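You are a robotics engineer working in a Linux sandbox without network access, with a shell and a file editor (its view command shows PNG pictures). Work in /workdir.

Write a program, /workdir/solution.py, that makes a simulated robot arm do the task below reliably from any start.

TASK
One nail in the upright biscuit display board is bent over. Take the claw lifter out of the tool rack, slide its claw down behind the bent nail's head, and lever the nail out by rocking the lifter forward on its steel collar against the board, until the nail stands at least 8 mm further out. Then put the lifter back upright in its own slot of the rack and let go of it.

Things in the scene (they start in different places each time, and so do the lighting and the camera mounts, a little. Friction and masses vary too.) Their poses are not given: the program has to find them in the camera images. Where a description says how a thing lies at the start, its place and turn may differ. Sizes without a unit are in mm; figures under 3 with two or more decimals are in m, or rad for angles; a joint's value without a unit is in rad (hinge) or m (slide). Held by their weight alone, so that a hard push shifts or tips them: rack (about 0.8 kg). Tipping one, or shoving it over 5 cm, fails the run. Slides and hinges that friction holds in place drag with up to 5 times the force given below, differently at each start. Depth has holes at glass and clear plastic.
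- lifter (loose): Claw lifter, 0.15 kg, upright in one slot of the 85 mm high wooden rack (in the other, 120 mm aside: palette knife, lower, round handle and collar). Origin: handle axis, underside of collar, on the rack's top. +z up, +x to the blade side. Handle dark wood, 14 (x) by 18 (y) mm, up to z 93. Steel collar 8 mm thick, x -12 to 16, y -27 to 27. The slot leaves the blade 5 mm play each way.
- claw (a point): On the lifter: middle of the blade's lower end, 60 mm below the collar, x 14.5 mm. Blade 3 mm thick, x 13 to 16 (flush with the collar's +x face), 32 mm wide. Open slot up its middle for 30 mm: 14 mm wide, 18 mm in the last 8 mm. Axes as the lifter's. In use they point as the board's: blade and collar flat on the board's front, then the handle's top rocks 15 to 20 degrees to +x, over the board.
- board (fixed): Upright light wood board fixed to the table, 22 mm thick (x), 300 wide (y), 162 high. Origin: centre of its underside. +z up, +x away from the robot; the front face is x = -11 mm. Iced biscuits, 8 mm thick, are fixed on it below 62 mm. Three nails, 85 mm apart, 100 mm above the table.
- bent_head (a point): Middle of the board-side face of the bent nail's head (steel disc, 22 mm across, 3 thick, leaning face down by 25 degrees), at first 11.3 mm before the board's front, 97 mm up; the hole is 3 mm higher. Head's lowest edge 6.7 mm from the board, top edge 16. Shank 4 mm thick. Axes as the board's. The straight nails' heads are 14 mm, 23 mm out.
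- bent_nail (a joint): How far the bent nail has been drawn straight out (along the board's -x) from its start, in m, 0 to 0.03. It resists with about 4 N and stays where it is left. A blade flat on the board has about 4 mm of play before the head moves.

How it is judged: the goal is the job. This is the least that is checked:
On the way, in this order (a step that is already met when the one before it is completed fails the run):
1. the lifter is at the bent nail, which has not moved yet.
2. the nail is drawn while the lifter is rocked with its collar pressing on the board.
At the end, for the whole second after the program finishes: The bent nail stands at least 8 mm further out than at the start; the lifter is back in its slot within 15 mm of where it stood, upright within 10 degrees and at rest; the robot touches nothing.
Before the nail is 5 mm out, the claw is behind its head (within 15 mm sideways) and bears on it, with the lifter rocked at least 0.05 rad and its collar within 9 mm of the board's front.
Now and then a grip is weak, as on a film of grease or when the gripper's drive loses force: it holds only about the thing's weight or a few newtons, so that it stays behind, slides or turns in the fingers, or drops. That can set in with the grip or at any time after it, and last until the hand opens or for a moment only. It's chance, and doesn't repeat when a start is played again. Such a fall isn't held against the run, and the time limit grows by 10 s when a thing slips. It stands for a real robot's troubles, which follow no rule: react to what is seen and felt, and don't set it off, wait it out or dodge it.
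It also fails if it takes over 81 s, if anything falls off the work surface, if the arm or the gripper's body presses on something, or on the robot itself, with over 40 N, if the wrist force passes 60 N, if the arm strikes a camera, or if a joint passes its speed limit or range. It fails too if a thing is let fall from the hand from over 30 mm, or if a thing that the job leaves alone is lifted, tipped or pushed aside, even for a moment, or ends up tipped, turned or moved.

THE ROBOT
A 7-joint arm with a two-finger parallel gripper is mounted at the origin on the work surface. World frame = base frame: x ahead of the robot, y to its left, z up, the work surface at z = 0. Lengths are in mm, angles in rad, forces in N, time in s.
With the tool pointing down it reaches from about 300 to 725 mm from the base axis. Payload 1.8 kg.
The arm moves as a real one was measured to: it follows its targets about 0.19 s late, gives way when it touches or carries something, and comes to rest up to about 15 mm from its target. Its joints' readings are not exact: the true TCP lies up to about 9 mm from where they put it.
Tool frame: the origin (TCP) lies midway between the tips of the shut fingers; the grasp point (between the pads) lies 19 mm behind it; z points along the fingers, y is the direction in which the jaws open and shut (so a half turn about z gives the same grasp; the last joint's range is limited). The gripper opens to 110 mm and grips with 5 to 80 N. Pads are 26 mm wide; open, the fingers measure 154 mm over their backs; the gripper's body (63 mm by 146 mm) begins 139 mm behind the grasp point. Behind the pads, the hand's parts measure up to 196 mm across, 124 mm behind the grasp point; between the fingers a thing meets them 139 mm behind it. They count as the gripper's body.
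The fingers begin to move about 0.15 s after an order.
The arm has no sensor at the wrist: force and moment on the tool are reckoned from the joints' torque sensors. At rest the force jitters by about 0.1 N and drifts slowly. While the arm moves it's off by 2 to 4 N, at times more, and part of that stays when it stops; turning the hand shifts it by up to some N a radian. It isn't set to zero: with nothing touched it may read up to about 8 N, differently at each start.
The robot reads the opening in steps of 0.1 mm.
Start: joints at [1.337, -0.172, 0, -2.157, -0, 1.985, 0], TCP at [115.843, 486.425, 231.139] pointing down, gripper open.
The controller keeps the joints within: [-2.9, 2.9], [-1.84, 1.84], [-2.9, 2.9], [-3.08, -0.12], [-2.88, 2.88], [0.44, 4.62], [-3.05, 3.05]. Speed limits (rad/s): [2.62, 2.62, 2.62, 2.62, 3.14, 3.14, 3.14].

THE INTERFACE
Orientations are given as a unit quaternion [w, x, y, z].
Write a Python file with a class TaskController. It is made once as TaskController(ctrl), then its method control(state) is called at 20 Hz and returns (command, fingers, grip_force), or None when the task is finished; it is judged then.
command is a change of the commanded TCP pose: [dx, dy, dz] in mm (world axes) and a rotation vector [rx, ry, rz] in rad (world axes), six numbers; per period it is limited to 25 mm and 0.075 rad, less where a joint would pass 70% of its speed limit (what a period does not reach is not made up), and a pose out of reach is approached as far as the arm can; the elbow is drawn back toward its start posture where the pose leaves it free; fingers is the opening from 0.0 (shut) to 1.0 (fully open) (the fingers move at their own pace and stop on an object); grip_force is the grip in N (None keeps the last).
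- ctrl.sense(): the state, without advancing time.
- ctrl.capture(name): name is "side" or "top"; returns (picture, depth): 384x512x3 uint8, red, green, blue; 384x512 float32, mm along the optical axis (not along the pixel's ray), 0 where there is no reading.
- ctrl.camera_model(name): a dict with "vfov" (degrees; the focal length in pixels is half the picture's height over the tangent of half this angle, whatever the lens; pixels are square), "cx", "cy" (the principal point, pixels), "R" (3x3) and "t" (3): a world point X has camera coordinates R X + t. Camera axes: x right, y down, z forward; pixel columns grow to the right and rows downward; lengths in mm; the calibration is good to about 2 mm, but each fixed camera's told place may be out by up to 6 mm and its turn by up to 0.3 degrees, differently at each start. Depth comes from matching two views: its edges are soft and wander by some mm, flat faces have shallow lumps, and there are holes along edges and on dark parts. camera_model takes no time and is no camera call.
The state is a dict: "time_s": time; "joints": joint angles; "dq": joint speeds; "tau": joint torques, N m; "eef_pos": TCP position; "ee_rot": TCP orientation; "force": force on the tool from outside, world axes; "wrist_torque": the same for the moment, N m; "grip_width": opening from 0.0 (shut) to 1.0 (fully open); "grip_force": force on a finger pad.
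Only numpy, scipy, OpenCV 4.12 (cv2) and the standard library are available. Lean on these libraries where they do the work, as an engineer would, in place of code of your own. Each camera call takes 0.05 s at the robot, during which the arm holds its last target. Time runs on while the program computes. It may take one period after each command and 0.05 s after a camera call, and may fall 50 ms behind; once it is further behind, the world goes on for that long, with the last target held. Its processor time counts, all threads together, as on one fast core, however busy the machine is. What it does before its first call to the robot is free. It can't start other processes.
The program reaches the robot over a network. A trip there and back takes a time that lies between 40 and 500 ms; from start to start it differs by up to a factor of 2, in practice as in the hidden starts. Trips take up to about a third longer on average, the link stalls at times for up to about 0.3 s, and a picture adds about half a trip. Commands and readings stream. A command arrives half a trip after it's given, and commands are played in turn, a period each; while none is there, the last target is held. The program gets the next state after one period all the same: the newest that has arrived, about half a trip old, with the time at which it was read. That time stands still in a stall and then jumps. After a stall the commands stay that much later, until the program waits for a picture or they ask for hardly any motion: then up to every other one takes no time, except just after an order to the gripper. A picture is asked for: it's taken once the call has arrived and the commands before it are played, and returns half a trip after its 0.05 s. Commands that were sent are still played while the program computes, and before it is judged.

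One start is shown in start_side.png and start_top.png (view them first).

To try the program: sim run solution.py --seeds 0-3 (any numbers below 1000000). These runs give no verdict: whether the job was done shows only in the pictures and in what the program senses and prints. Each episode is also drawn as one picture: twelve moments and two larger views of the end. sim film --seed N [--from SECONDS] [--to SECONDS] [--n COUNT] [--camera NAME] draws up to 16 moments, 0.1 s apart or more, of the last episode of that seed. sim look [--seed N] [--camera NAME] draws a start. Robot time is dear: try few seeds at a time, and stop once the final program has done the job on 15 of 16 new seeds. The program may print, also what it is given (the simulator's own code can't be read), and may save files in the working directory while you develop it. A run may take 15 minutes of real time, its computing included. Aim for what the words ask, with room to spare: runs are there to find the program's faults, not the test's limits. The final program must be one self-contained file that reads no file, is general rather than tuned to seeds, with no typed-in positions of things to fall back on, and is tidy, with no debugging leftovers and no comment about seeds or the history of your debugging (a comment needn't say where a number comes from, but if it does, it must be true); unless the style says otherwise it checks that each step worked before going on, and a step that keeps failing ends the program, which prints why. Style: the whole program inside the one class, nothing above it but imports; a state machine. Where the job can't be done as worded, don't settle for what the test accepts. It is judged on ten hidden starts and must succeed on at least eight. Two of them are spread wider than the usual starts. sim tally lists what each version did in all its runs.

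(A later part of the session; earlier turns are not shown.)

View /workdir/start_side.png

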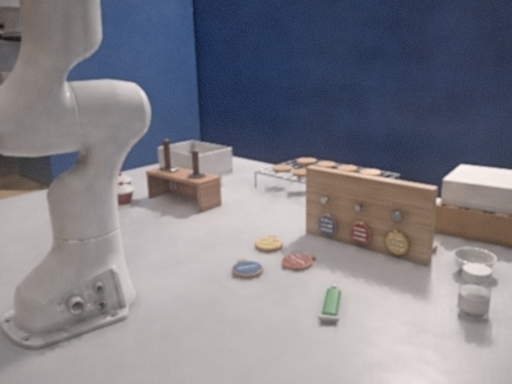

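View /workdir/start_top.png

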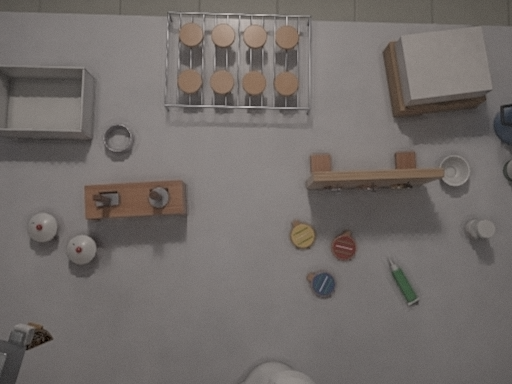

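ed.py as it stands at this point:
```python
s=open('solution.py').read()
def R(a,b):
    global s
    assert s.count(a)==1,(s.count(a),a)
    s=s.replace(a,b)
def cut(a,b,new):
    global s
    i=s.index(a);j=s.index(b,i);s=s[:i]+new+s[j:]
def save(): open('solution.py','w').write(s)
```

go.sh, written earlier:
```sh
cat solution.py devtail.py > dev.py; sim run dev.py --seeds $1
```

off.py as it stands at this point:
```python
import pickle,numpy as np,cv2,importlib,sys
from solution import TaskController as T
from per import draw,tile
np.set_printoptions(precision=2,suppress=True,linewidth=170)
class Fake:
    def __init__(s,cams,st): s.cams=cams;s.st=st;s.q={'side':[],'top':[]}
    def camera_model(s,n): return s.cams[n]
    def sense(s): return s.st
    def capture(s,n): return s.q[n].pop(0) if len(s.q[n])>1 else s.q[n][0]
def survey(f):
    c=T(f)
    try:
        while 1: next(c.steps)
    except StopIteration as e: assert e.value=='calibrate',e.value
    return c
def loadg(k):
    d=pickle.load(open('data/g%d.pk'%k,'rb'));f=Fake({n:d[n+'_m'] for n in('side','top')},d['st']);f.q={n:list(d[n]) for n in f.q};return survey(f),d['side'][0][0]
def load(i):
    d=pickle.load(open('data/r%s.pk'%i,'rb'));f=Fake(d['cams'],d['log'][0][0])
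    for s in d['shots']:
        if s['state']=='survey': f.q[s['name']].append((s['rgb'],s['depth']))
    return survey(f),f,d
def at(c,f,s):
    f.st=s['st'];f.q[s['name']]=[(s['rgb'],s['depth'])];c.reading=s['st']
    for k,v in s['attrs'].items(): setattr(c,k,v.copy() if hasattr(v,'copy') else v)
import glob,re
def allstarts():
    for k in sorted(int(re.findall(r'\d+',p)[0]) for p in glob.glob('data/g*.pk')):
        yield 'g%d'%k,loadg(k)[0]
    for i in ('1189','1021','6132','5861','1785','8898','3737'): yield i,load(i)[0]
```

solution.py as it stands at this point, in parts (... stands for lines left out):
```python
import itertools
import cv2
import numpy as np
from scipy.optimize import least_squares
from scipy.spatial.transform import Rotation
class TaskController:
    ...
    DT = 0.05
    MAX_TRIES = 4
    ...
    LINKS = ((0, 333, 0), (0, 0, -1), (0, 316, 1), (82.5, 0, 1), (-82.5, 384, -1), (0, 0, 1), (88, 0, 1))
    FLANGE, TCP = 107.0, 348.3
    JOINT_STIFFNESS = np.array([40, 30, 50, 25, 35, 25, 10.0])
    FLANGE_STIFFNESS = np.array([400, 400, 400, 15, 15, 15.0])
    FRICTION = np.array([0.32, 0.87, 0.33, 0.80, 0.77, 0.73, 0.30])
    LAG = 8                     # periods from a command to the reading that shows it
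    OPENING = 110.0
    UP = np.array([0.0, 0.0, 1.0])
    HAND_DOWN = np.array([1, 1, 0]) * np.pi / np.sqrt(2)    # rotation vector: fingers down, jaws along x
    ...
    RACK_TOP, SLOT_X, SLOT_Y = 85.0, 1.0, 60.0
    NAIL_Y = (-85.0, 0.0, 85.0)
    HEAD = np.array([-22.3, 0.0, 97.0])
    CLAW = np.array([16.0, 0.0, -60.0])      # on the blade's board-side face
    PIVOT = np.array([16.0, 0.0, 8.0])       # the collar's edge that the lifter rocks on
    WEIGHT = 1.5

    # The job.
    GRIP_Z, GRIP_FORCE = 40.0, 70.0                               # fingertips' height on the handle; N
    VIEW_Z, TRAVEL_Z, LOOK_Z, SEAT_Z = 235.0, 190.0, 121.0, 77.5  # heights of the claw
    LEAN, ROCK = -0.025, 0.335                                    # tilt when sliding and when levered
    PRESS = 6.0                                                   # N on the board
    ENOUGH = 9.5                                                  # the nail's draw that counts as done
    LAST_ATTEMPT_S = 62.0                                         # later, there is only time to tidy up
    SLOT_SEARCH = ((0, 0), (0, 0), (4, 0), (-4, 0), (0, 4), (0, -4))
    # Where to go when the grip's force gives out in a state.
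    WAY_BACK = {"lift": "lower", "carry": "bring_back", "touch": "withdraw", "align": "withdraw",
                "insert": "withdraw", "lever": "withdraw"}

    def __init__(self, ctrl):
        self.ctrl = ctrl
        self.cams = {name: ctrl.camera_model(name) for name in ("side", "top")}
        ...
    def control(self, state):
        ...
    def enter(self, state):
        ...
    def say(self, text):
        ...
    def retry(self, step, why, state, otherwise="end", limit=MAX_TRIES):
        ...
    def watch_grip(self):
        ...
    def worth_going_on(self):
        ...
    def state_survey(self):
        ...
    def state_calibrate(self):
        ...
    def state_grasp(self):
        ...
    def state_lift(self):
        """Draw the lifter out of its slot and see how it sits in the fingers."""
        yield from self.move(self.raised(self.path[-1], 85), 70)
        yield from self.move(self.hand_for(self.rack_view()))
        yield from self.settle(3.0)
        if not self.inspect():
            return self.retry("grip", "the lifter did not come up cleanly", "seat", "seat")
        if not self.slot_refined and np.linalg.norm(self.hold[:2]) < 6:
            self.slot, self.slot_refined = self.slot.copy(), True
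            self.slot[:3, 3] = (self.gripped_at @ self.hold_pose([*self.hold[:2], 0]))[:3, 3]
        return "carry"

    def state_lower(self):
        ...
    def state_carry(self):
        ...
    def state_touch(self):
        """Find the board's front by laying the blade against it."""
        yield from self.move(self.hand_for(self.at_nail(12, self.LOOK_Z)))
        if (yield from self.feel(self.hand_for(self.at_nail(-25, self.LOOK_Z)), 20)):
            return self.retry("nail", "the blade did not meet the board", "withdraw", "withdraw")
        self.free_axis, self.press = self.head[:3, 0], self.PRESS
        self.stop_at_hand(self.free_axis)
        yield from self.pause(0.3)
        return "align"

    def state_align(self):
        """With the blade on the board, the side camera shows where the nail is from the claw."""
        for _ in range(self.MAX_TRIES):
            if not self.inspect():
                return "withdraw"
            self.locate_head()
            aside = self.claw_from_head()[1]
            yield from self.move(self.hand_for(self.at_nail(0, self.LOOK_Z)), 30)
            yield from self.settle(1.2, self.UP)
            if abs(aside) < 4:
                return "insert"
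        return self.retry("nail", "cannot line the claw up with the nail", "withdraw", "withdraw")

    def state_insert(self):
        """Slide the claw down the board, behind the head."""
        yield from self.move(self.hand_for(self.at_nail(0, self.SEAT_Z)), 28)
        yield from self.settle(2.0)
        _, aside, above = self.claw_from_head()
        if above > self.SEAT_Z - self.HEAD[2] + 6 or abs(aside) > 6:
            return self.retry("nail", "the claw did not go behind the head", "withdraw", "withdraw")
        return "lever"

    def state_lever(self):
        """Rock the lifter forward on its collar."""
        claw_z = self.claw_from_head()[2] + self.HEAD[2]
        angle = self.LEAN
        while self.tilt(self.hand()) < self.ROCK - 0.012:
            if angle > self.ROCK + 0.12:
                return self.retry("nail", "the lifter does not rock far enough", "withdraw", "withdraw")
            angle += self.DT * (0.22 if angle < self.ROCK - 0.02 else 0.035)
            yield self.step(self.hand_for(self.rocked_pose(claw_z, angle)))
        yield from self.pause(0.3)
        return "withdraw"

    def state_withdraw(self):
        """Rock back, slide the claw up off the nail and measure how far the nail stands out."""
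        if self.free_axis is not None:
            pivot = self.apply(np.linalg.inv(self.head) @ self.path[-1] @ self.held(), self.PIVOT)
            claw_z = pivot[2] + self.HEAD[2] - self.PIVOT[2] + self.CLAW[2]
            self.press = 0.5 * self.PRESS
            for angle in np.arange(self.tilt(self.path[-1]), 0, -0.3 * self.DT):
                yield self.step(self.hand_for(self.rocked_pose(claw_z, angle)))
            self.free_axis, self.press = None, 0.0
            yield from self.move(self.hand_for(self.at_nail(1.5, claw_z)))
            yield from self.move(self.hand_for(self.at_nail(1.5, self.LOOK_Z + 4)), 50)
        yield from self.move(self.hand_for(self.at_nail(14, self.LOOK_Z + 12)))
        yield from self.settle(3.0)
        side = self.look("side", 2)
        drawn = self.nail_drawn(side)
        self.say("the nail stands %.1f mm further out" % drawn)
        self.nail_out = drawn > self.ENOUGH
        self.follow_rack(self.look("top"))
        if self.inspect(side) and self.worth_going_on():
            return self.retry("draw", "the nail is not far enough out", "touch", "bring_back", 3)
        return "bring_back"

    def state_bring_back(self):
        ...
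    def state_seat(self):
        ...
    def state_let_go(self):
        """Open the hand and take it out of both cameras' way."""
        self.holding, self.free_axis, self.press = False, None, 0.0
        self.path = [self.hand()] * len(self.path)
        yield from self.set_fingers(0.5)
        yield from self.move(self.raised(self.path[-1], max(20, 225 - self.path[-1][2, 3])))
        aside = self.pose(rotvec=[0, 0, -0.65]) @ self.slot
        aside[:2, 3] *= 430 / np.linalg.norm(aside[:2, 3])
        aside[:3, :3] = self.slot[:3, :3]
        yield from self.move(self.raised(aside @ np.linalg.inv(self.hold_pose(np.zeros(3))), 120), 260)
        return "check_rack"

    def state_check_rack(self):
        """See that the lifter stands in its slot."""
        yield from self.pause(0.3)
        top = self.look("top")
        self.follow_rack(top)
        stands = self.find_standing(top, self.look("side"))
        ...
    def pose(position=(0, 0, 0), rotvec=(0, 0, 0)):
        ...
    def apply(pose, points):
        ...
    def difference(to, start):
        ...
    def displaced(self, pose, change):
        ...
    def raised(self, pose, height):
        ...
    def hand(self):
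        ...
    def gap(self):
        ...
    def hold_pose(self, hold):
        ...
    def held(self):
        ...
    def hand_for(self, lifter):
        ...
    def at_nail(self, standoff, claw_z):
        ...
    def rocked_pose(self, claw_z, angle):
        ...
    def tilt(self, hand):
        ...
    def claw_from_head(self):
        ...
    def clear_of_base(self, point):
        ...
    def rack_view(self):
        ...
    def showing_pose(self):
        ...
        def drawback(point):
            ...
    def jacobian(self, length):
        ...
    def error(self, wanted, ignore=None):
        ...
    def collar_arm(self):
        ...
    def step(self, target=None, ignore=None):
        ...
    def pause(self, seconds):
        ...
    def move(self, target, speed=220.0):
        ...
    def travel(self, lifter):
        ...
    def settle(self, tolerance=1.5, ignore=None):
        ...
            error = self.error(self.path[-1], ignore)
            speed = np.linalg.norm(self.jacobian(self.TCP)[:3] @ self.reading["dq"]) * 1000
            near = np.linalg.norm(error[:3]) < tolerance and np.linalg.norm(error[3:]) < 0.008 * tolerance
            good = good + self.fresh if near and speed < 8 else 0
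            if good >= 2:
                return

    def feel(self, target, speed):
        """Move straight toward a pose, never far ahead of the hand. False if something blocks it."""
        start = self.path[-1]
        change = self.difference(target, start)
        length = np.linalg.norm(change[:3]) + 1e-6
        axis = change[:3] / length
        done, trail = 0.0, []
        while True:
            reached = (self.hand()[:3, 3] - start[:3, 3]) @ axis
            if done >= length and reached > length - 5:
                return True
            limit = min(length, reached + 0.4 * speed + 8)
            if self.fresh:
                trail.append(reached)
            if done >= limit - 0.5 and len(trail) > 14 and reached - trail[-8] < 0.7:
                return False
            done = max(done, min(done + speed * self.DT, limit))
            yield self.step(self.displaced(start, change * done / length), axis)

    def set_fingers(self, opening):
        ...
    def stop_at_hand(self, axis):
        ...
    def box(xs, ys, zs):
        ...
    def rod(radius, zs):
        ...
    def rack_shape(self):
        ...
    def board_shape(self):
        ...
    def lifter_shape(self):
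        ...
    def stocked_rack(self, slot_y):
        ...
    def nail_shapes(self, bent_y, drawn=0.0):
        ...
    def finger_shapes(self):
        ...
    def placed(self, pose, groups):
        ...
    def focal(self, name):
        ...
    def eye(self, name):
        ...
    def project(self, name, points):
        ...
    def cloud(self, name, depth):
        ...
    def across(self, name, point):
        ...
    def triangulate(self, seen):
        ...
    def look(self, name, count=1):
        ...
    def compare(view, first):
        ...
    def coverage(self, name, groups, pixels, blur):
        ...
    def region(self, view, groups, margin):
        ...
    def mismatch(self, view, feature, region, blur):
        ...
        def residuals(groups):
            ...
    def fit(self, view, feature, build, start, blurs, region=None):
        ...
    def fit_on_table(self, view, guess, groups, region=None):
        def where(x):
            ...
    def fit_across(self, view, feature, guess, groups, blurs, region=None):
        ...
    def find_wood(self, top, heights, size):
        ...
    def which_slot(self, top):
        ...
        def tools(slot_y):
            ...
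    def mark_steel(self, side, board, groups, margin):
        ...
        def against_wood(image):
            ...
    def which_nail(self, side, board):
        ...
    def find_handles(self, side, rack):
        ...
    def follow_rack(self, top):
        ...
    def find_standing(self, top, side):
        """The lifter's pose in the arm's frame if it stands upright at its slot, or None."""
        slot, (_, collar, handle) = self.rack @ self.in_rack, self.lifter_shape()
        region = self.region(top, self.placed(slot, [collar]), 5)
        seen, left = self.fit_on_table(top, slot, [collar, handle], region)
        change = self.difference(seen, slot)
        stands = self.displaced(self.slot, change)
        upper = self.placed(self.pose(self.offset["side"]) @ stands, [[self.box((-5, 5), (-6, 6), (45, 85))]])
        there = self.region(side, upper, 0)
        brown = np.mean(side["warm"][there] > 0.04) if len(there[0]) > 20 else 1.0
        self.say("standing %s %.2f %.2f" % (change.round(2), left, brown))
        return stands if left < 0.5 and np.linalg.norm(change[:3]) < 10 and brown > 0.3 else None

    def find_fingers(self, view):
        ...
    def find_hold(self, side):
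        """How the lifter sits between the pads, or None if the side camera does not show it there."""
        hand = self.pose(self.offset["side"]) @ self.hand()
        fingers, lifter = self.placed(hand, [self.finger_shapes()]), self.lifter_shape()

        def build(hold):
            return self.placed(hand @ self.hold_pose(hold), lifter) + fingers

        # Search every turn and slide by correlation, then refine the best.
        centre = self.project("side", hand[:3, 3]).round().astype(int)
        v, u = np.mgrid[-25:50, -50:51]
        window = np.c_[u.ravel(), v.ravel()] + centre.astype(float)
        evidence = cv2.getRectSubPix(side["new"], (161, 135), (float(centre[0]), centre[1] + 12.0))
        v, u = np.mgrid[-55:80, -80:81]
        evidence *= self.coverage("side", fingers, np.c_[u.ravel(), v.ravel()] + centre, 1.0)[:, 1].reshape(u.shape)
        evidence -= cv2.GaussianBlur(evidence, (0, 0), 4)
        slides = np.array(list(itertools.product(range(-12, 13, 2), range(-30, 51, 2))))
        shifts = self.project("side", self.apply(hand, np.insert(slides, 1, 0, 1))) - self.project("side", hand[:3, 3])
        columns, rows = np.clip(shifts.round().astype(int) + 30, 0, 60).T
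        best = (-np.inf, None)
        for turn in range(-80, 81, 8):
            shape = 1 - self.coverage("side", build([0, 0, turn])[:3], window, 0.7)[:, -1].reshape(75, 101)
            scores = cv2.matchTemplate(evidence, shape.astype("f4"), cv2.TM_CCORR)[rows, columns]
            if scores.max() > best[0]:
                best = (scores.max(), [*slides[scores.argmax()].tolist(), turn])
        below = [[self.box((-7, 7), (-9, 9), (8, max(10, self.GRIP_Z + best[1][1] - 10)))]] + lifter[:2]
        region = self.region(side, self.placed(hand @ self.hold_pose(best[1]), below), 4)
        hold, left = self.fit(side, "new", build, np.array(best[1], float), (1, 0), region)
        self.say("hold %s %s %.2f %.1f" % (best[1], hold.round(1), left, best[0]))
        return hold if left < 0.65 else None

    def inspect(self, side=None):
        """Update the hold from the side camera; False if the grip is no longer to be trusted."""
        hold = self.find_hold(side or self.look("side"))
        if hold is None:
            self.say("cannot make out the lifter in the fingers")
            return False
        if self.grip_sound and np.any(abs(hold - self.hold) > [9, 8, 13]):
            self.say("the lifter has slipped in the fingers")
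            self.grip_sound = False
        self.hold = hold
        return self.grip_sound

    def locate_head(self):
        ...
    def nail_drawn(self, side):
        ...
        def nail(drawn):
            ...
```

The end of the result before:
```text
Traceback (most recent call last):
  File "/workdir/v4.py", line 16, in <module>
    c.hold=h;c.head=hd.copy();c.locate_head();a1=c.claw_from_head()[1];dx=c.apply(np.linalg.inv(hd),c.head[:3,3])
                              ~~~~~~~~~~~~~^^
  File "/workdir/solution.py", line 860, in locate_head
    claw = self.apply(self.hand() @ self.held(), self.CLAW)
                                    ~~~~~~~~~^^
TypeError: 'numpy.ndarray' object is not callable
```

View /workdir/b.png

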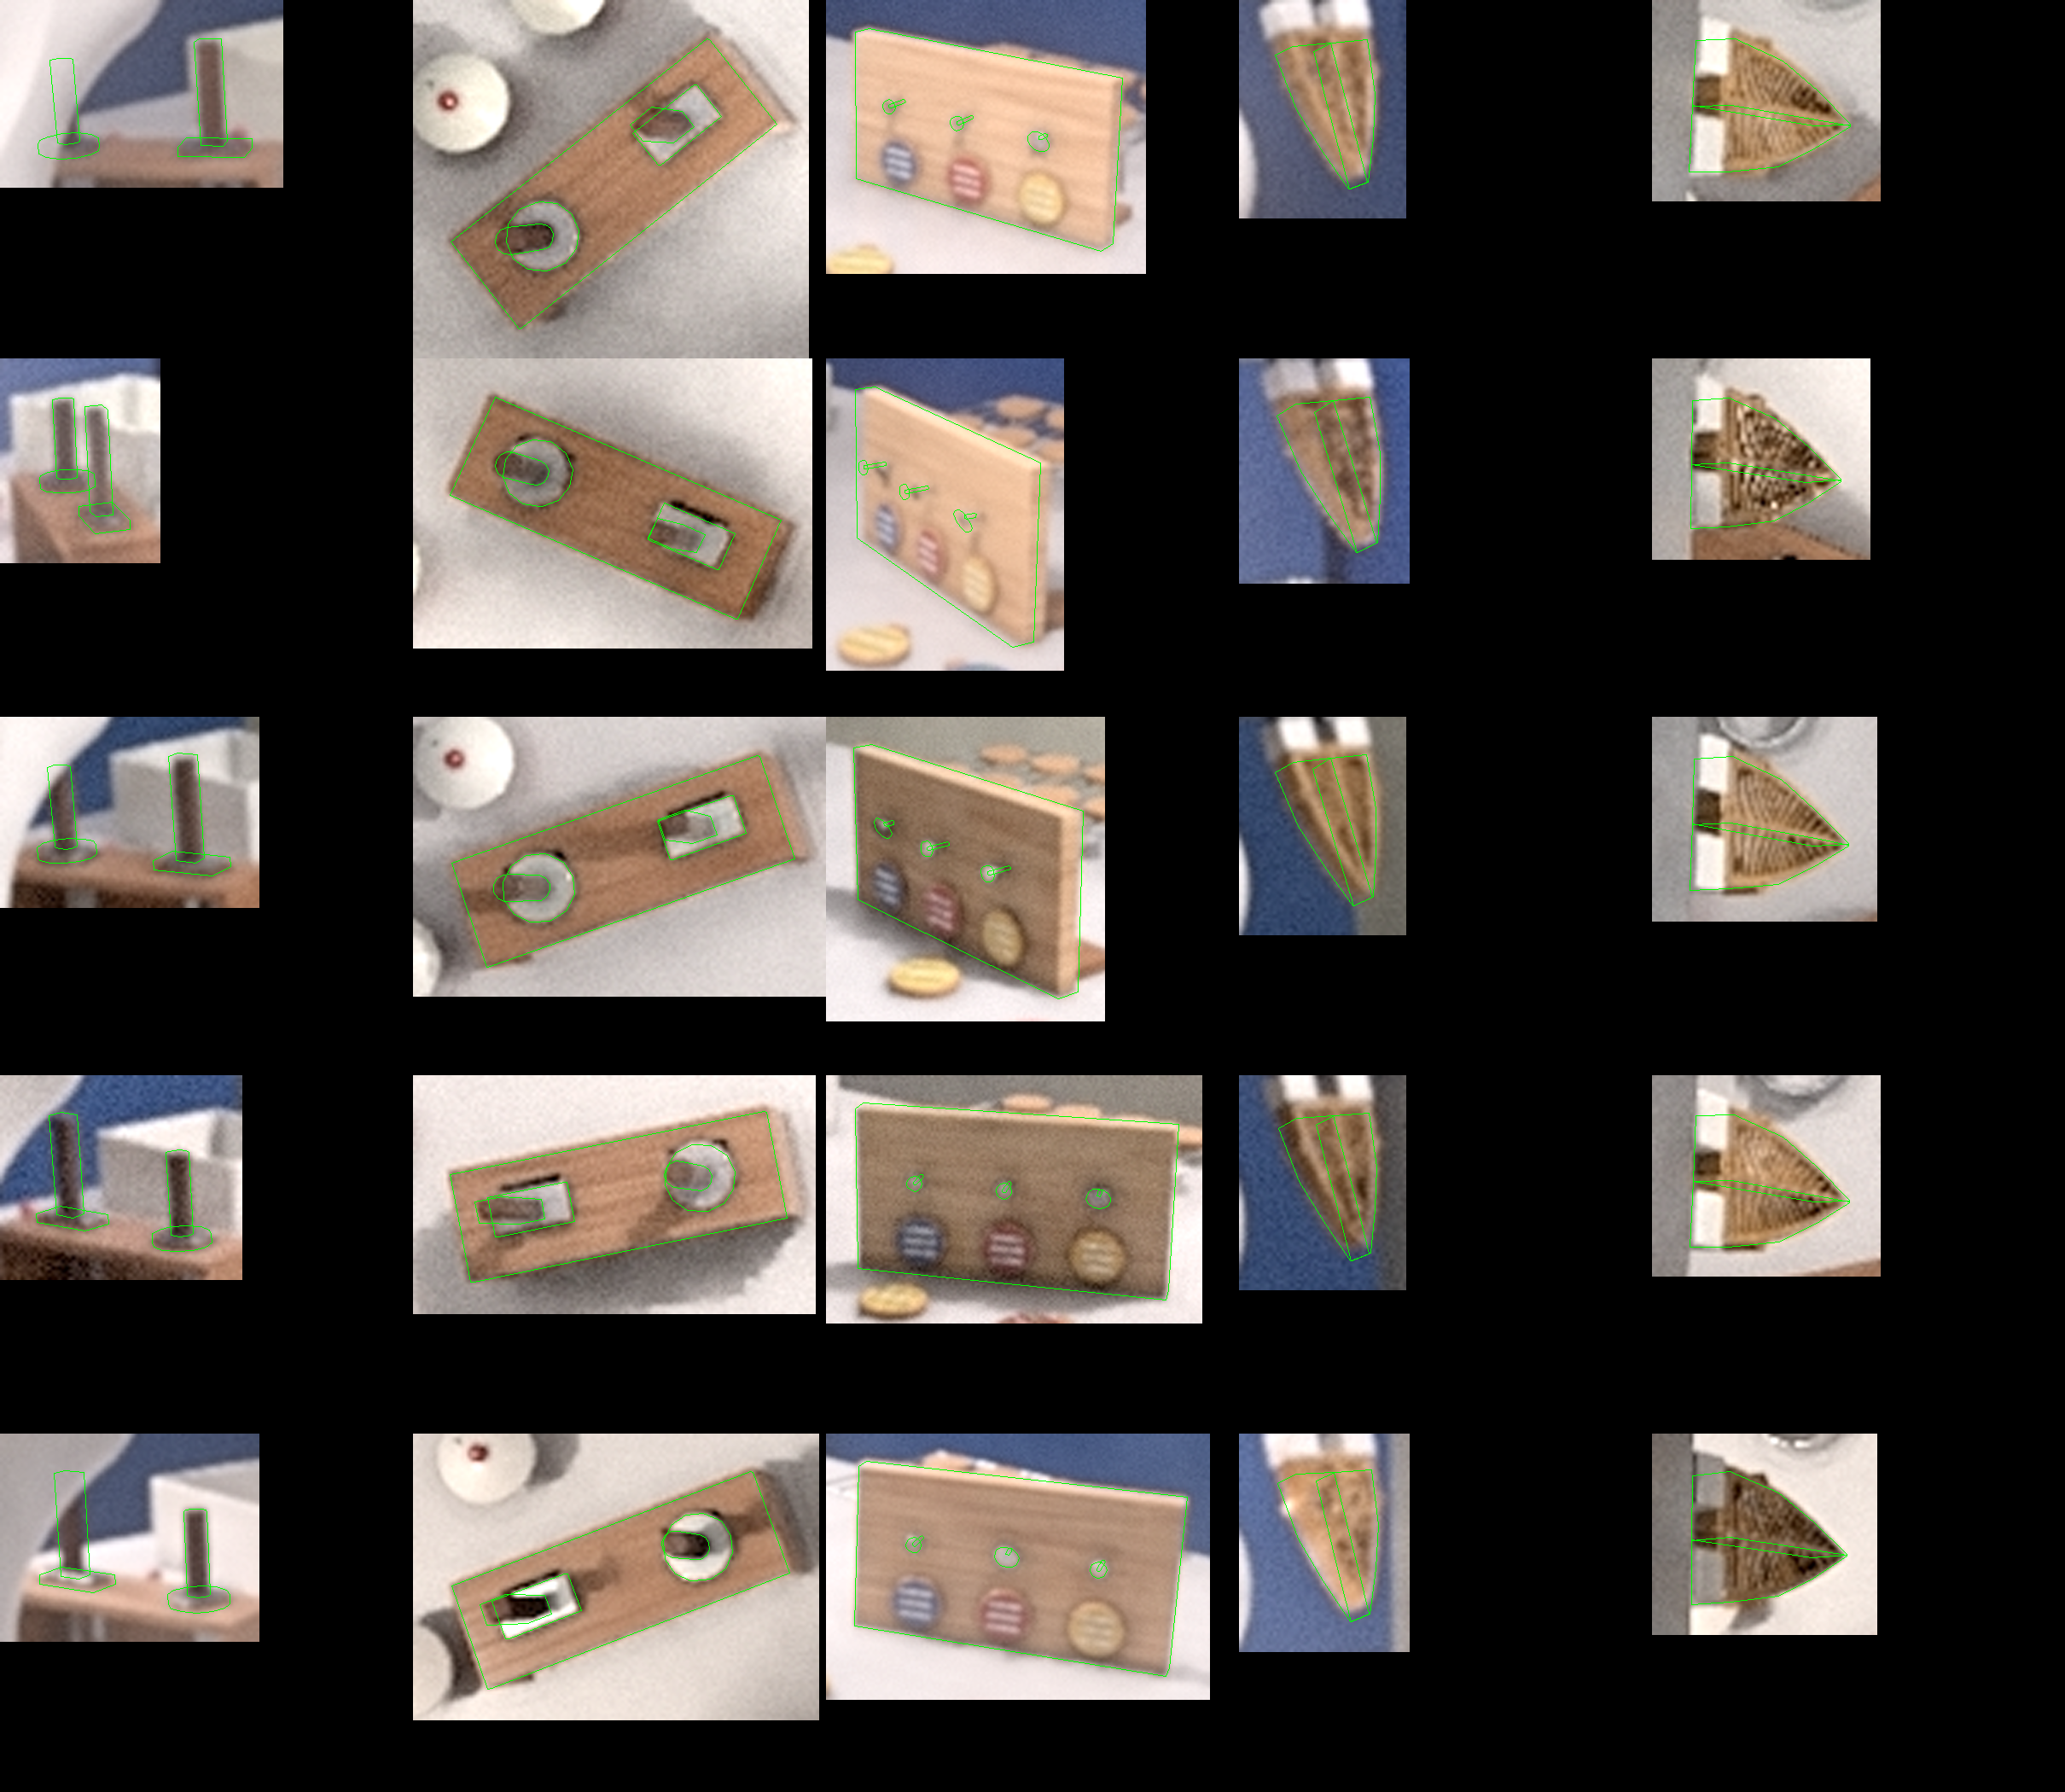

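```bash
cd /workdir; sed -i "s/for k,v in s\['attrs'\].items(): setattr/for k,v in s['attrs'].items():\n        if k!='held': setattr/" off.py; wc -l solution.py; grep -o "def [a-z_]*" solution.py | sort | uniq -d; OMP_NUM_THREADS=1 python3 v4.py
```

View /workdir/b.png

```text
877 solution.py
4189 [-3.   1.7 -4.1] pred [-0.8  0.2 -2.1] ang 45 aside side 6.0 top -1.1  top x err -2.0  head z 97.0 drawn [13.75, 13.75, 14.0]
      [ 1.3 -6.4  1.4] [-0.4 -0.6  5.2] [ 0.6 -2.1  5.1] [ 0.6 -1.9  4.3] [ 0.8 -2.   4.1] [ 0.8 -1.9  4. ] [-10.8  50.5 -28.3]
5477 [-2.9  1.4 -7.2] pred [-1.1  0.6 -2.6] ang 27 aside side 5.4 top -1.4  top x err -6.9  head z 100.0 drawn [10.75, 10.75, 10.75]
      [-2.  -3.  -0.5] [-2.6 -4.6  1.4] [-2.6 -3.5  2.4] [-2.  -3.5  2. ] [-2.1 -4.2  0.9] [-2.  -4.2  0.8] [-2.  -4.3  0.8]
3540 [-4.   4.2  1.9] pred [-0.3 -0.2 -0.1] ang 32 aside side 4.6 top 7.7  top x err -2.2  head z 100.5 drawn [12.25, 12.25, 12.25]
      [5.5 0.8 6.5] [3.  1.1 3.6] [4.5 1.  2.9] [5.  2.7 2.2] [4.6 1.4 1.6] [4.4 1.4 1.9] [4.5 1.4 1.8]
5922 [-5.1  3.3 -6.5] pred [-0.7 -0.2  0.6] ang 6 aside side 4.0 top 1.4  top x err -4.1  head z 103.7 drawn [15.75, 15.75]
      [4.2 2.1 0.8] [2.3 0.5 0.5] [2.9 0.3 1.1] [2.9 0.4 0.6] [3.  0.6 0.4] [3.9 1.2 1.4]
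5184 [-5.6  4.7 -5.7] pred [-0.3  0.4  1.4] ang 46 aside side 6.3 top -2.5  top x err -2.6  head z 99.6 drawn [11.25, 11.25, 11.25]
      [-1.2 -1.5  2.3] [-2.1 -0.4  3. ] [-0.3  0.2  2.1] [-0.   0.2  1.8] [-0.9 -0.6  1.7] [-1.  -0.6  2.1] [-1.  -0.7  1.9]
0890 [-4.9  4.9  1.4] pred [1.5 0.  5.6] ang 27 aside side 7.9 top 4.7  top x err -4.1  head z 99.5 drawn [12.0, 12.0]
      [ 5.6  4.9 -1.5] [0.3 4.9 2.1] [1.3 5.8 2.5] [1.4 5.9 2.7] [1.2 5.2 1.9] [1.1 5.2 1.9] [ 5.2  4.3 -0.1]
1552 [-4.9  4.3  1.4] pred [1.  0.  3.8] ang 32 aside side 8.1 top 2.7  top x err -7.5  head z 101.1 drawn [11.25, 11.75]
      [ 6.1  3.7 -0.8] [ 5.8  3.6 -0.2] [5.4 3.1 1.9] [6.  4.1 2.2] [6.1 2.8 0.7] [6.1 2.7 0.9] [7.  3.5 0. ]
1013 [-11.    9.5  -4.9] pred [-1.5  1.5  1.1] ang 29 aside side 5.9 top -5.3  top x err -5.4  head z 106.3 drawn [12.75, 12.75]
      [-3.  -1.3  0.9] [-3.3 -1.3  0.3] [-4.   0.7  1.4] [-2.5 -0.2  0.6] [-2.7 -1.  -0.5] [-2.9 -1.1 -0.2] [-3.2 -0.3  0.7]
1189 [-3.6  1.2 -7.2] pred [-0.7  1.3  9.1]  drawn []
      [0.5 7.1 0.8] [2.1 6.8 1.4] [1.2 6.9 1.4] [1.3 7.  1.7]
1021 [-9.6  6.8 -3.5] pred [ 2.6  0.7 11.8] ang 12 aside side 1.7 top 1.2  top x err -5.6  head z 98.6 drawn [12.0, 12.0]
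      [6.8 9.  1.6] [ 5.1 12.2  2. ] [ 4.4 10.3  2.6] [ 4.3 10.7  2.5] [ 4.1 10.9  2.5] [2.8 9.1 2.7]
6132 [-5.7  5.3  2.9] pred [ 3.5  0.2 11.4] ang 48 aside side 5.3 top -3.8  top x err 1.1  head z 95.1 drawn [13.0, 13.0]
      [5.  9.9 1.7] [ 8.5 13.1  5.7] [ 5.9 13.9  8.4] [ 6.8 12.   4.8] [ 7.2 11.9  4.5] [3.4 9.4 2.6]
5861 [-4.   4.3  3.7] pred [ 1.   1.  10.5] ang 62 aside side -222.0 top -175.7  top x err -2.3  head z 97.2 drawn [0.5, 0.25]
      [2.1 8.4 2.5] [5.4 7.9 3.2] [ -9.1  49.6 -38.3] [-10.2  45.3 -44.7] [2.5 8.  3.7] [1.5 7.6 5.7] [ -9.5  45.  -39.2]
1785 [-15.6  12.5  -2.9] pred [-0.9  1.1  5.7] ang 53 aside side 4.8 top -8.0  top x err 4.9  head z 103.5 drawn [13.5, 13.5, 13.5]
      [-0.1  6.3 -1.1] [-4.5  6.   3.9] [-4.2  7.4  4. ] [-5.3  6.7  3.8] [-5.   6.7  3.3] [-4.3  7.3  4.6] [-4.6  7.   2.3]
8898 [-5.1  3.8 -1.5] pred [1.1 0.1 8.4] ang 42 aside side 3.6 top -3.1  top x err -4.2  head z 97.1 drawn [12.5, 12.25]
      [ 5.2  6.1 -0.6] [4.4 8.9 4. ] [2.9 8.1 4.8] [2.7 8.5 4.3] [2.2 8.4 4.4] [4.8 7.2 0.8]
3737 [-9.1  6.  -6.3] pred [0.4 1.3 8.1] ang 6 aside side 1.8 top -1.9  top x err -6.7  head z 103.7 drawn [11.75, 12.0]
      [2.9 7.7 2.1] [2.  7.7 1. ] [2.2 7.2 0.6] [1.8 7.6 0.7] [2.2 8.  0.2] [2.6 7.9 2.1] [1.6 7.8 2.1]
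```

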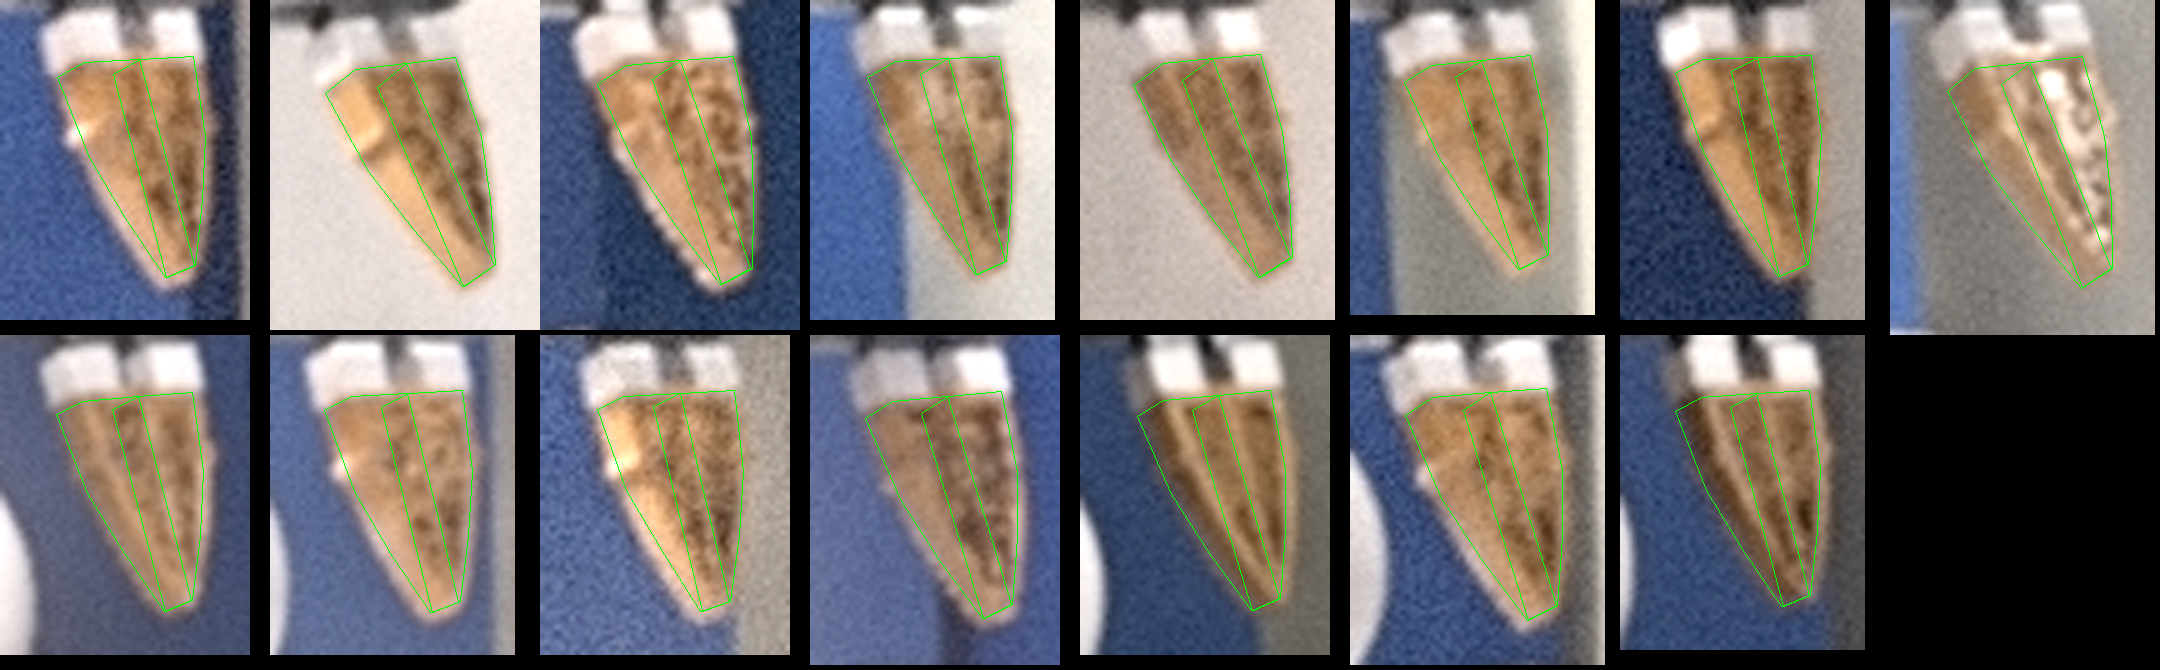

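```bash
cd /workdir; python3 - <<'E'
from ed import *
cut("    def state_align","    def state_withdraw",'''    def state_align(self):
        """With the blade on the board, the side camera shows where the nail is from the claw."""
        if not self.inspect():
            return "withdraw"
        self.locate_head()
        self.head = self.head @ self.pose([0, self.NAIL_SEARCH[self.tries.get("insert", 0) % 5], 0])
        yield from self.move(self.hand_for(self.at_nail(0, self.LOOK_Z)), 30)
        yield from self.settle(1.2, self.UP)
        return "insert"

    def state_insert(self):
        """Slide the claw down the board until the end of its slot rests on the nail's shank."""
        yield from self.feel(self.hand_for(self.at_nail(0, self.STRADDLE_Z - 20)), 30, 12)
        self.stop_at_hand(self.UP)
        if abs(self.claw_from_head()[2] + self.HEAD[2] - self.STRADDLE_Z) < 6:
            return "lever"
        yield from self.move(self.hand_for(self.at_nail(0, self.LOOK_Z)), 50)
        yield from self.settle(2.5)
        return self.retry("insert", "the claw did not straddle the nail", "align", "withdraw", len(self.NAIL_SEARCH))

    def state_lever(self):
        """Rock the lifter forward on its collar."""
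        claw_z = self.claw_from_head()[2] + self.HEAD[2] + self.BACK_OFF
        angle = self.LEAN
        yield from self.move(self.hand_for(self.rocked_pose(claw_z, angle)), 10)
        self.press = self.LEVER_PRESS
        while self.tilt(self.hand()) < self.ROCK - 0.012:
            if angle > self.ROCK + 0.12:
                return self.retry("nail", "the lifter does not rock far enough", "withdraw", "withdraw")
            angle += self.DT * (0.22 if angle < self.ROCK - 0.02 else 0.035)
            yield self.step(self.hand_for(self.rocked_pose(claw_z, angle)))
        yield from self.pause(0.3)
        return "withdraw"

''')
cut("    GRIP_Z, GRIP_FORCE","    # Where to go",'''    GRIP_Z, GRIP_FORCE = 40.0, 70.0                   # the fingertips' height on the handle; N
    VIEW_Z, TRAVEL_Z, LOOK_Z = 240.0, 190.0, 121.0    # heights of the claw
    STRADDLE_Z, BACK_OFF = 72.0, 5.0                  # the claw with its slot's end on the shank; lift from there
    LEAN, ROCK = -0.025, 0.335                        # tilt when sliding and when levered
    SLIDE_PRESS, LEVER_PRESS = 4.5, 7.0               # N on the board
    ENOUGH = 9.0                                      # the nail's draw that counts as done
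    LAST_ATTEMPT_S = 53.0                             # after that there is only time to put the lifter back
    NAIL_SEARCH = (0, -7, 7, -12, 12)
    SLOT_SEARCH = ((0, 0), (0, 0), (4, 0), (-4, 0), (0, 4), (0, -4))
''')
R("self.head[:3, 0], self.PRESS","self.head[:3, 0], self.SLIDE_PRESS")
R("self.press = 0.5 * self.PRESS","self.press = self.SLIDE_PRESS")
R("def feel(self, target, speed):","def feel(self, target, speed, push=8.0):")
R("0.4 * speed + 8)","0.4 * speed + push)")
R('''np.linalg.norm(self.hold[:2]) < 6:''','''abs(self.hold[1]) < 6:''')
cut("        best = (-np.inf, None)","    def inspect",'''        best = (-np.inf, None)
        for turn in range(-80, 81, 8):
            shape = 1 - self.coverage("side", build([0, 0, turn])[:3], window, 0.7)[:, -1].reshape(75, 101)
            scores = cv2.matchTemplate(evidence, shape.astype("f4"), cv2.TM_CCORR)[rows, columns]
            if scores.max() > best[0]:
                best = (scores.max(), [*slides[scores.argmax()], turn])

        def refine(guess):
            shown = [[self.box((-7, 7), (-9, 9), (8, max(10, self.GRIP_Z + guess[1] - 10)))]] + lifter[:2]
            region = self.region(side, self.placed(hand @ self.hold_pose(guess), shown), 4)
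            return self.fit(side, "new", build, np.array(guess, float), (1, 0), region)

        as_before, anew = refine(self.hold), refine(best[1])
        hold, left = anew if anew[1] < as_before[1] - 0.08 else as_before
        self.say("hold %s %.2f (%.2f %.2f)" % (hold.round(1), left, as_before[1], anew[1]))
        return hold if left < 0.65 else None

''')
R("np.any(abs(hold - self.hold) > [9, 8, 13])","np.any(abs(hold - self.hold) > [11, 8, 14])")
R("brown > 0.3","brown > 0.3")
save()
E
cat >> devtail.py <<'E'
    PROBE = False
    def state_lever(s):
        if s.PROBE:
            z=s.claw_from_head()[2]+97+4; ys=[]
            yield from s.move(s.hand_for(s.at_nail(0,z)),10)
            for sg in (1,-1):
                yield from s.feel(s.hand_for(s.at_nail(0,z)@s.pose([0,sg*30,0])),15,12)
                ys.append(s.claw_from_head()[1]); s.stop_at_hand(s.head[:3,1])
            e=s.apply(np.linalg.inv(s.head),s.eye('side'))
            print('   PROBE',np.round(ys,1),'true nail y %.1f'%np.mean(ys),'angle %d'%np.degrees(np.arctan2(-e[1],-e[0])))
            yield from s.move(s.hand_for(s.at_nail(0,z-4)),15); yield from s.settle()
        return (yield from super().state_lever())
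E
sed -i 's/PROBE = False/PROBE = True/' devtail.py
cat > v.py <<'E'
from off import *
for i in '5861 1785 6132 1021 3737 8898 1189 1013 5922 0890 1552'.split():
    c,f,d=load(i)
    for s in d['shots']:
        if s['state']=='check_rack':
            at(c,f,s)
            if s['name']=='top': t=c.look('top')
            else:
                v=c.look('side');st=c.pose(c.offset['side'])@c.slot
                rg=c.region(v,c.placed(st,[[c.box((-5,5),(-6,6),(45,85))]]),0);b=c.backdrop['side']
                print(i,len(rg[0]),np.mean(v['cool'][rg]).round(3),np.mean(b['cool'][rg]).round(3),np.median(v['new'][rg]).round(3),np.mean(v['warm'][rg]).round(3),np.mean(b['warm'][rg]).round(3))
E
OMP_NUM_THREADS=1 python3 v.py; sh go.sh 8,11,12,101,131,118,123,14 | grep -v "drawn,\| rack \["
```

```text
5861 88 0.065 0.057 0.028 0.03 0.035
5861 88 0.064 0.057 0.027 0.031 0.035
1785 114 0.045 0.047 0.009 0.075 0.076
6132 104 0.08 0.075 0.098 0.055 0.042
1021 22 0.048 0.061 0.077 0.044 0.025
3737 68 0.046 0.049 0.099 0.033 0.033
8898 98 0.054 0.046 0.043 0.075 0.08
1189 95 0.045 0.049 0.0 0.085 0.081
1189 95 0.046 0.049 0.0 0.085 0.081
1189 95 0.047 0.049 0.003 0.084 0.081
1189 95 0.047 0.049 0.005 0.083 0.081
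1013 110 0.04 0.041 0.014 0.084 0.082
5922 102 0.051 0.038 0.046 0.074 0.092
0890 105 0.06 0.053 0.047 0.069 0.072
1552 112 0.08 0.045 0.048 0.067 0.085
seed 8: ran (57.57 s, 0.97 s of it while the program computed)
  peaks (forces smoothed over 0.04 s; joint_speed as a share of its limit): {'wrist_N': 16.57, 'joint_speed': 0.32}
  printed:
    id 1189
     13.8 s  hold [ 1.2 -1.7  1.1] 0.17 (0.17 0.16)
     17.4 s  hold [-1.8 -5.2  2.9] 0.28 (0.28 0.29)
     20.0 s  hold [ 0.3 -8.4  1.9] 0.29 (0.29 0.26)
     24.4 s  the claw did not straddle the nail
     24.6 s  hold [ 1.5 -8.  -0.1] 0.29 (0.29 0.23)
       inserted [ 11.2   3.4 -19.5]
       PROBE [14.7  1.1] true nail y 7.9 angle 31
       tilt 0.333 claw [ -9.7  -0.4 -10.5]
     43.6 s  the nail stands 12.0 mm further out
     43.9 s  hold [-0.8 -4.2  3.8] 0.28 (0.28 0.26)
     47.8 s  hold [ 2.7 -1.2  4.2] 0.15 (0.15 0.17)
       seated [ 1.5 -0.9  0.1]
     56.1 s  standing [ 4.48 -1.2   0.    0.    0.   -0.02] 0.13 0.98
     56.1 s  done: the nail is out and the lifter is back
    survey@0.0 calibrate@1.1 grasp@5.0 lift@9.7 carry@13.8 touch@17.4 align@19.7 insert@20.9 align@24.4 insert@25.9 lever@28.2 withdraw@38.9 bring_back@43.9 seat@47.8 let_go@52.5 check_rack@55.4 end@56.1
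seed 11: ran (77.63 s, 1.48 s of it while the program computed)
  peaks (forces smoothed over 0.04 s; joint_speed as a share of its limit): {'wrist_N': 16.32, 'joint_speed': 0.33}
  printed:
    id 5861
     13.1 s  hold [ 0.4 -1.3  2.1] 0.09 (0.09 0.09)
     15.8 s  hold [ 1.4 -0.6 11.8] 0.37 (0.37 0.44)
     18.0 s  hold [ 2.6 -0.8  7.7] 0.34 (0.34 0.35)
     21.4 s  the claw did not straddle the nail
     21.6 s  hold [ 1.8 -3.1  5.6] 0.33 (0.33 0.31)
     25.5 s  the claw did not straddle the nail
     25.7 s  hold [ 1.1 -3.   6.3] 0.32 (0.32 0.33)
       inserted [ 11.    2.  -24.1]
       PROBE [ 6.  -6.1] true nail y -0.0 angle 62
       tilt 0.333 claw [-13.2  -2.2 -14.3]
     43.3 s  the nail stands 7.8 mm further out
     43.6 s  hold [ 2.6 -1.9  7.6] 0.31 (0.31 0.30)
     43.6 s  the nail is not far enough out
     46.1 s  hold [ 1.3 -1.2  6.8] 0.29 (0.29 0.33)
       inserted [ 11.1   2.8 -26. ]
       PROBE [ 6.7 -5.4] true nail y 0.6 angle 62
       tilt 0.345 claw [-14.7  -2.5 -14.7]
     63.6 s  the nail stands 7.8 mm further out
     63.9 s  hold [ 3.  -1.7  5.4] 0.29 (0.29 0.28)
     67.2 s  hold [ 1.6 -0.5  2.3] 0.09 (0.09 0.09)
       seated [ 0.3  1.1 -0.5]
     75.5 s  standing [ 1.15  1.71  0.    0.    0.   -0.02] 0.19 0.21
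     75.5 s  the lifter does not stand in its slot
     76.2 s  standing [ 1.12  1.7   0.    0.    0.   -0.01] 0.18 0.19
     76.2 s  the lifter does not stand in its slot
     76.2 s  stopped: the lifter does not stand in its slot
    survey@0.0 calibrate@1.0 grasp@4.8 lift@9.2 carry@13.1 touch@15.8 align@17.8 insert@19.2 align@21.4 insert@22.9 align@25.5 insert@28.3 lever@30.6 withdraw@39.1 touch@43.6 align@45.9 insert@48.4 lever@50.8 withdraw@59.3 bring_back@63.9 seat@67.2 let_go@72.0 check_rack@74.8 check_rack@75.5 end@76.2
seed 12: ran (50.75 s, 0.89 s of it while the program computed)
  peaks (forces smoothed over 0.04 s; joint_speed as a share of its limit): {'wrist_N': 12.32, 'joint_speed': 0.42}
  printed:
    id 1785
     13.2 s  hold [ 0.9  0.4 -1.8] 0.25 (0.25 0.24)
     16.3 s  hold [-4.   0.2  2.6] 0.28 (0.28 0.27)
     18.9 s  hold [-4.1  2.1  7.2] 0.28 (0.28 0.27)
       inserted [ 11.5   2.4 -28.9]
       PROBE [13.8 -2.4] true nail y 5.7 angle 53
       tilt 0.338 claw [-13.2  -1.7 -19.7]
     37.5 s  the nail stands 13.8 mm further out
     37.8 s  hold [-3.3  1.2  7.1] 0.32 (0.32 0.31)
     41.1 s  hold [0.8 0.8 3.7] 0.20 (0.20 0.20)
       seated [ 1.   0.5 -0.4]
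     49.3 s  standing [3.02 1.41 0.   0.   0.   0.  ] 0.14 0.83
     49.3 s  done: the nail is out and the lifter is back
    survey@0.0 calibrate@1.2 grasp@5.1 lift@9.5 carry@13.2 touch@16.3 align@18.7 insert@21.1 lever@23.6 withdraw@33.1 bring_back@37.8 seat@41.1 let_go@45.5 check_rack@48.4 end@49.3
seed 101: ran (52.04 s, 0.87 s of it while the program computed)
  peaks (forces smoothed over 0.04 s; joint_speed as a share of its limit): {'wrist_N': 11.67, 'joint_speed': 0.33}
  printed:
    id 0728
     13.2 s  hold [-0.5  0.2  2.1] 0.31 (0.31 0.30)
     17.4 s  hold [-6.1 -2.5  3.6] 0.21 (0.21 0.20)
     19.7 s  hold [-3.6 -2.3  4.3] 0.33 (0.33 0.34)
       inserted [ 11.6   0.4 -26.8]
       PROBE [12.  -2.1] true nail y 4.9 angle 55
       tilt 0.331 claw [-11.5   0.4 -16.4]
     38.2 s  the nail stands 12.8 mm further out
     38.5 s  hold [-3.6 -1.9  3.5] 0.24 (0.24 0.23)
     42.7 s  hold [ 0.7 -0.5  1.5] 0.28 (0.28 0.26)
       seated [1.3 0.6 0.6]
     50.6 s  standing [ 1.67 -1.99  0.    0.    0.    0.  ] 0.11 0.93
     50.6 s  done: the nail is out and the lifter is back
    survey@0.0 calibrate@0.9 grasp@4.4 lift@9.2 carry@13.2 touch@17.4 align@19.5 insert@21.2 lever@23.7 withdraw@34.2 bring_back@38.5 seat@42.7 let_go@47.0 check_rack@49.9 end@50.6
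seed 131: ran (75.23 s, 1.23 s of it while the program computed)
  peaks (forces smoothed over 0.04 s; joint_speed as a share of its limit): {'wrist_N': 16.84, 'joint_speed': 0.37}
  printed:
    id 8134
     12.7 s  hold [ 1.1 -0.9  3. ] 0.16 (0.16 0.16)
     16.2 s  hold [7.3 0.8 7.6] 0.16 (0.16 0.16)
     18.5 s  hold [ 5.9 -1.1 15.6] 0.18 (0.18 0.18)
     25.6 s  the claw did not straddle the nail
     25.8 s  hold [ 7.1 -3.5 13.8] 0.21 (0.21 0.21)
     31.2 s  the claw did not straddle the nail
     31.4 s  hold [ 7.8 -3.5 15.9] 0.34 (0.34 0.31)
     35.2 s  the claw did not straddle the nail
     35.4 s  hold [ 6.  -4.4 19. ] 0.24 (0.24 0.23)
     43.3 s  the claw did not straddle the nail
     43.5 s  hold [ 7.3 -4.1 15.9] 0.34 (0.34 0.33)
       inserted [ 10.4   3.2 -23.3]
       PROBE [ 7.4 -4.8] true nail y 1.3 angle 70
       tilt 0.333 claw [-14.1   0.7 -14.2]
     61.5 s  the nail stands 5.8 mm further out
     61.8 s  hold [10.6 -2.   0.6] 0.19 (0.19 0.19)
     61.8 s  the lifter has slipped in the fingers
     65.5 s  hold [ 3.2 -0.8 -0.1] 0.19 (0.19 0.20)
       seated [ 0.5  0.6 -0.4]
     73.8 s  standing [ 1.92 -0.32  0.    0.    0.   -0.02] 0.16 0.74
     73.8 s  stopped: no time is left for another try at the nail
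    survey@0.0 calibrate@1.2 grasp@4.8 lift@9.1 carry@12.7 touch@16.2 align@18.3 insert@19.6 align@25.6 insert@27.0 align@31.2 insert@32.6 align@35.2 insert@38.1 align@43.3 insert@45.3 lever@47.6 withdraw@57.4 bring_back@61.8 seat@65.5 let_go@70.1 check_rack@73.1 end@73.8
seed 118: ran (48.03 s, 0.86 s of it while the program computed)
  peaks (forces smoothed over 0.04 s; joint_speed as a share of its limit): {'wrist_N': 13.34, 'joint_speed': 0.28}
  printed:
    id 6607
     13.3 s  hold [ 2.4 -1.4  0.8] 0.09 (0.09 0.09)
     16.6 s  hold [5.  0.6 0.9] 0.16 (0.16 0.16)
     18.9 s  hold [4.5 0.  1.3] 0.21 (0.21 0.29)
       inserted [ 11.6  -0.5 -26.5]
       PROBE [10.9 -0.9] true nail y 5.0 angle 50
       tilt 0.332 claw [-12.9   0.7 -15.4]
     35.0 s  the nail stands 13.2 mm further out
     35.3 s  hold [3.8 0.8 2.2] 0.17 (0.17 0.16)
     38.4 s  hold [ 1.8 -1.3  0.6] 0.08 (0.08 0.08)
       seated [ 1.2 -0.1 -0.2]
     46.6 s  standing [ 0.05  4.43  0.    0.    0.   -0.02] 0.17 0.51
     46.6 s  done: the nail is out and the lifter is back
    survey@0.0 calibrate@0.9 grasp@4.4 lift@9.2 carry@13.3 touch@16.6 align@18.8 insert@19.9 lever@22.3 withdraw@31.0 bring_back@35.3 seat@38.4 let_go@43.0 check_rack@45.9 end@46.6
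seed 123: ran (49.11 s, 0.78 s of it while the program computed)
  peaks (forces smoothed over 0.04 s; joint_speed as a share of its limit): {'wrist_N': 12.88, 'joint_speed': 0.32}
  printed:
    id 6948
     13.5 s  hold [-3.2 -3.1  1.8] 0.09 (0.09 0.09)
     16.4 s  hold [-3.1 -3.3  4.4] 0.21 (0.21 0.21)
     18.8 s  hold [-3.2 -2.3  6.4] 0.27 (0.27 0.27)
       inserted [ 11.5   1.4 -24. ]
       PROBE [12.8 -2.1] true nail y 5.3 angle 59
       tilt 0.332 claw [-11.9  -2.  -15.2]
     37.1 s  the nail stands 13.0 mm further out
     37.4 s  hold [-2.3 -2.7  5.8] 0.17 (0.17 0.16)
     39.9 s  hold [-2.8 -2.6  3.7] 0.09 (0.09 0.10)
       seated [ 1.3  0.4 -0.1]
     47.7 s  standing [ 3.19 -0.71  0.    0.    0.    0.  ] 0.08 0.54
     47.7 s  done: the nail is out and the lifter is back
    survey@0.0 calibrate@0.9 grasp@5.1 lift@9.9 carry@13.5 touch@16.4 align@18.6 insert@21.2 lever@23.6 withdraw@33.1 bring_back@37.4 seat@39.9 let_go@44.2 check_rack@47.0 end@47.7
seed 14: ran (52.38 s, 0.78 s of it while the program computed)
  peaks (forces smoothed over 0.04 s; joint_speed as a share of its limit): {'wrist_N': 9.89, 'joint_speed': 0.3}
  printed:
    id 3737
     13.3 s  hold [1.2 0.3 1.4] 0.13 (0.13 0.13)
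     16.9 s  hold [ 2.2 -0.6 -0.2] 0.35 (0.35 0.36)
     19.2 s  hold [ 1.6 -0.8  0.7] 0.23 (0.23 0.22)
       inserted [ 12.   -1.5 -26.9]
       PROBE [ 7.2 -7.7] true nail y -0.3 angle 6
       tilt 0.334 claw [ -9.1   0.4 -16.5]
     36.9 s  the nail stands 10.5 mm further out
     37.2 s  hold [ 2.6 -0.1  2.1] 0.40 (0.40 0.40)
     41.5 s  hold [ 3.9 -0.7  4.2] 0.12 (0.12 0.12)
       seated [1.3 0.1 1.3]
     51.0 s  standing [ 3.15 -2.03  0.    0.    0.   -0.01] 0.20 0.42
     51.0 s  done: the nail is out and the lifter is back
    survey@0.0 calibrate@1.2 grasp@4.8 lift@9.4 carry@13.3 touch@16.9 align@19.0 insert@20.8 lever@23.4 withdraw@32.7 bring_back@37.2 seat@41.5 let_go@47.2 check_rack@50.2 end@51.0
8 run
```

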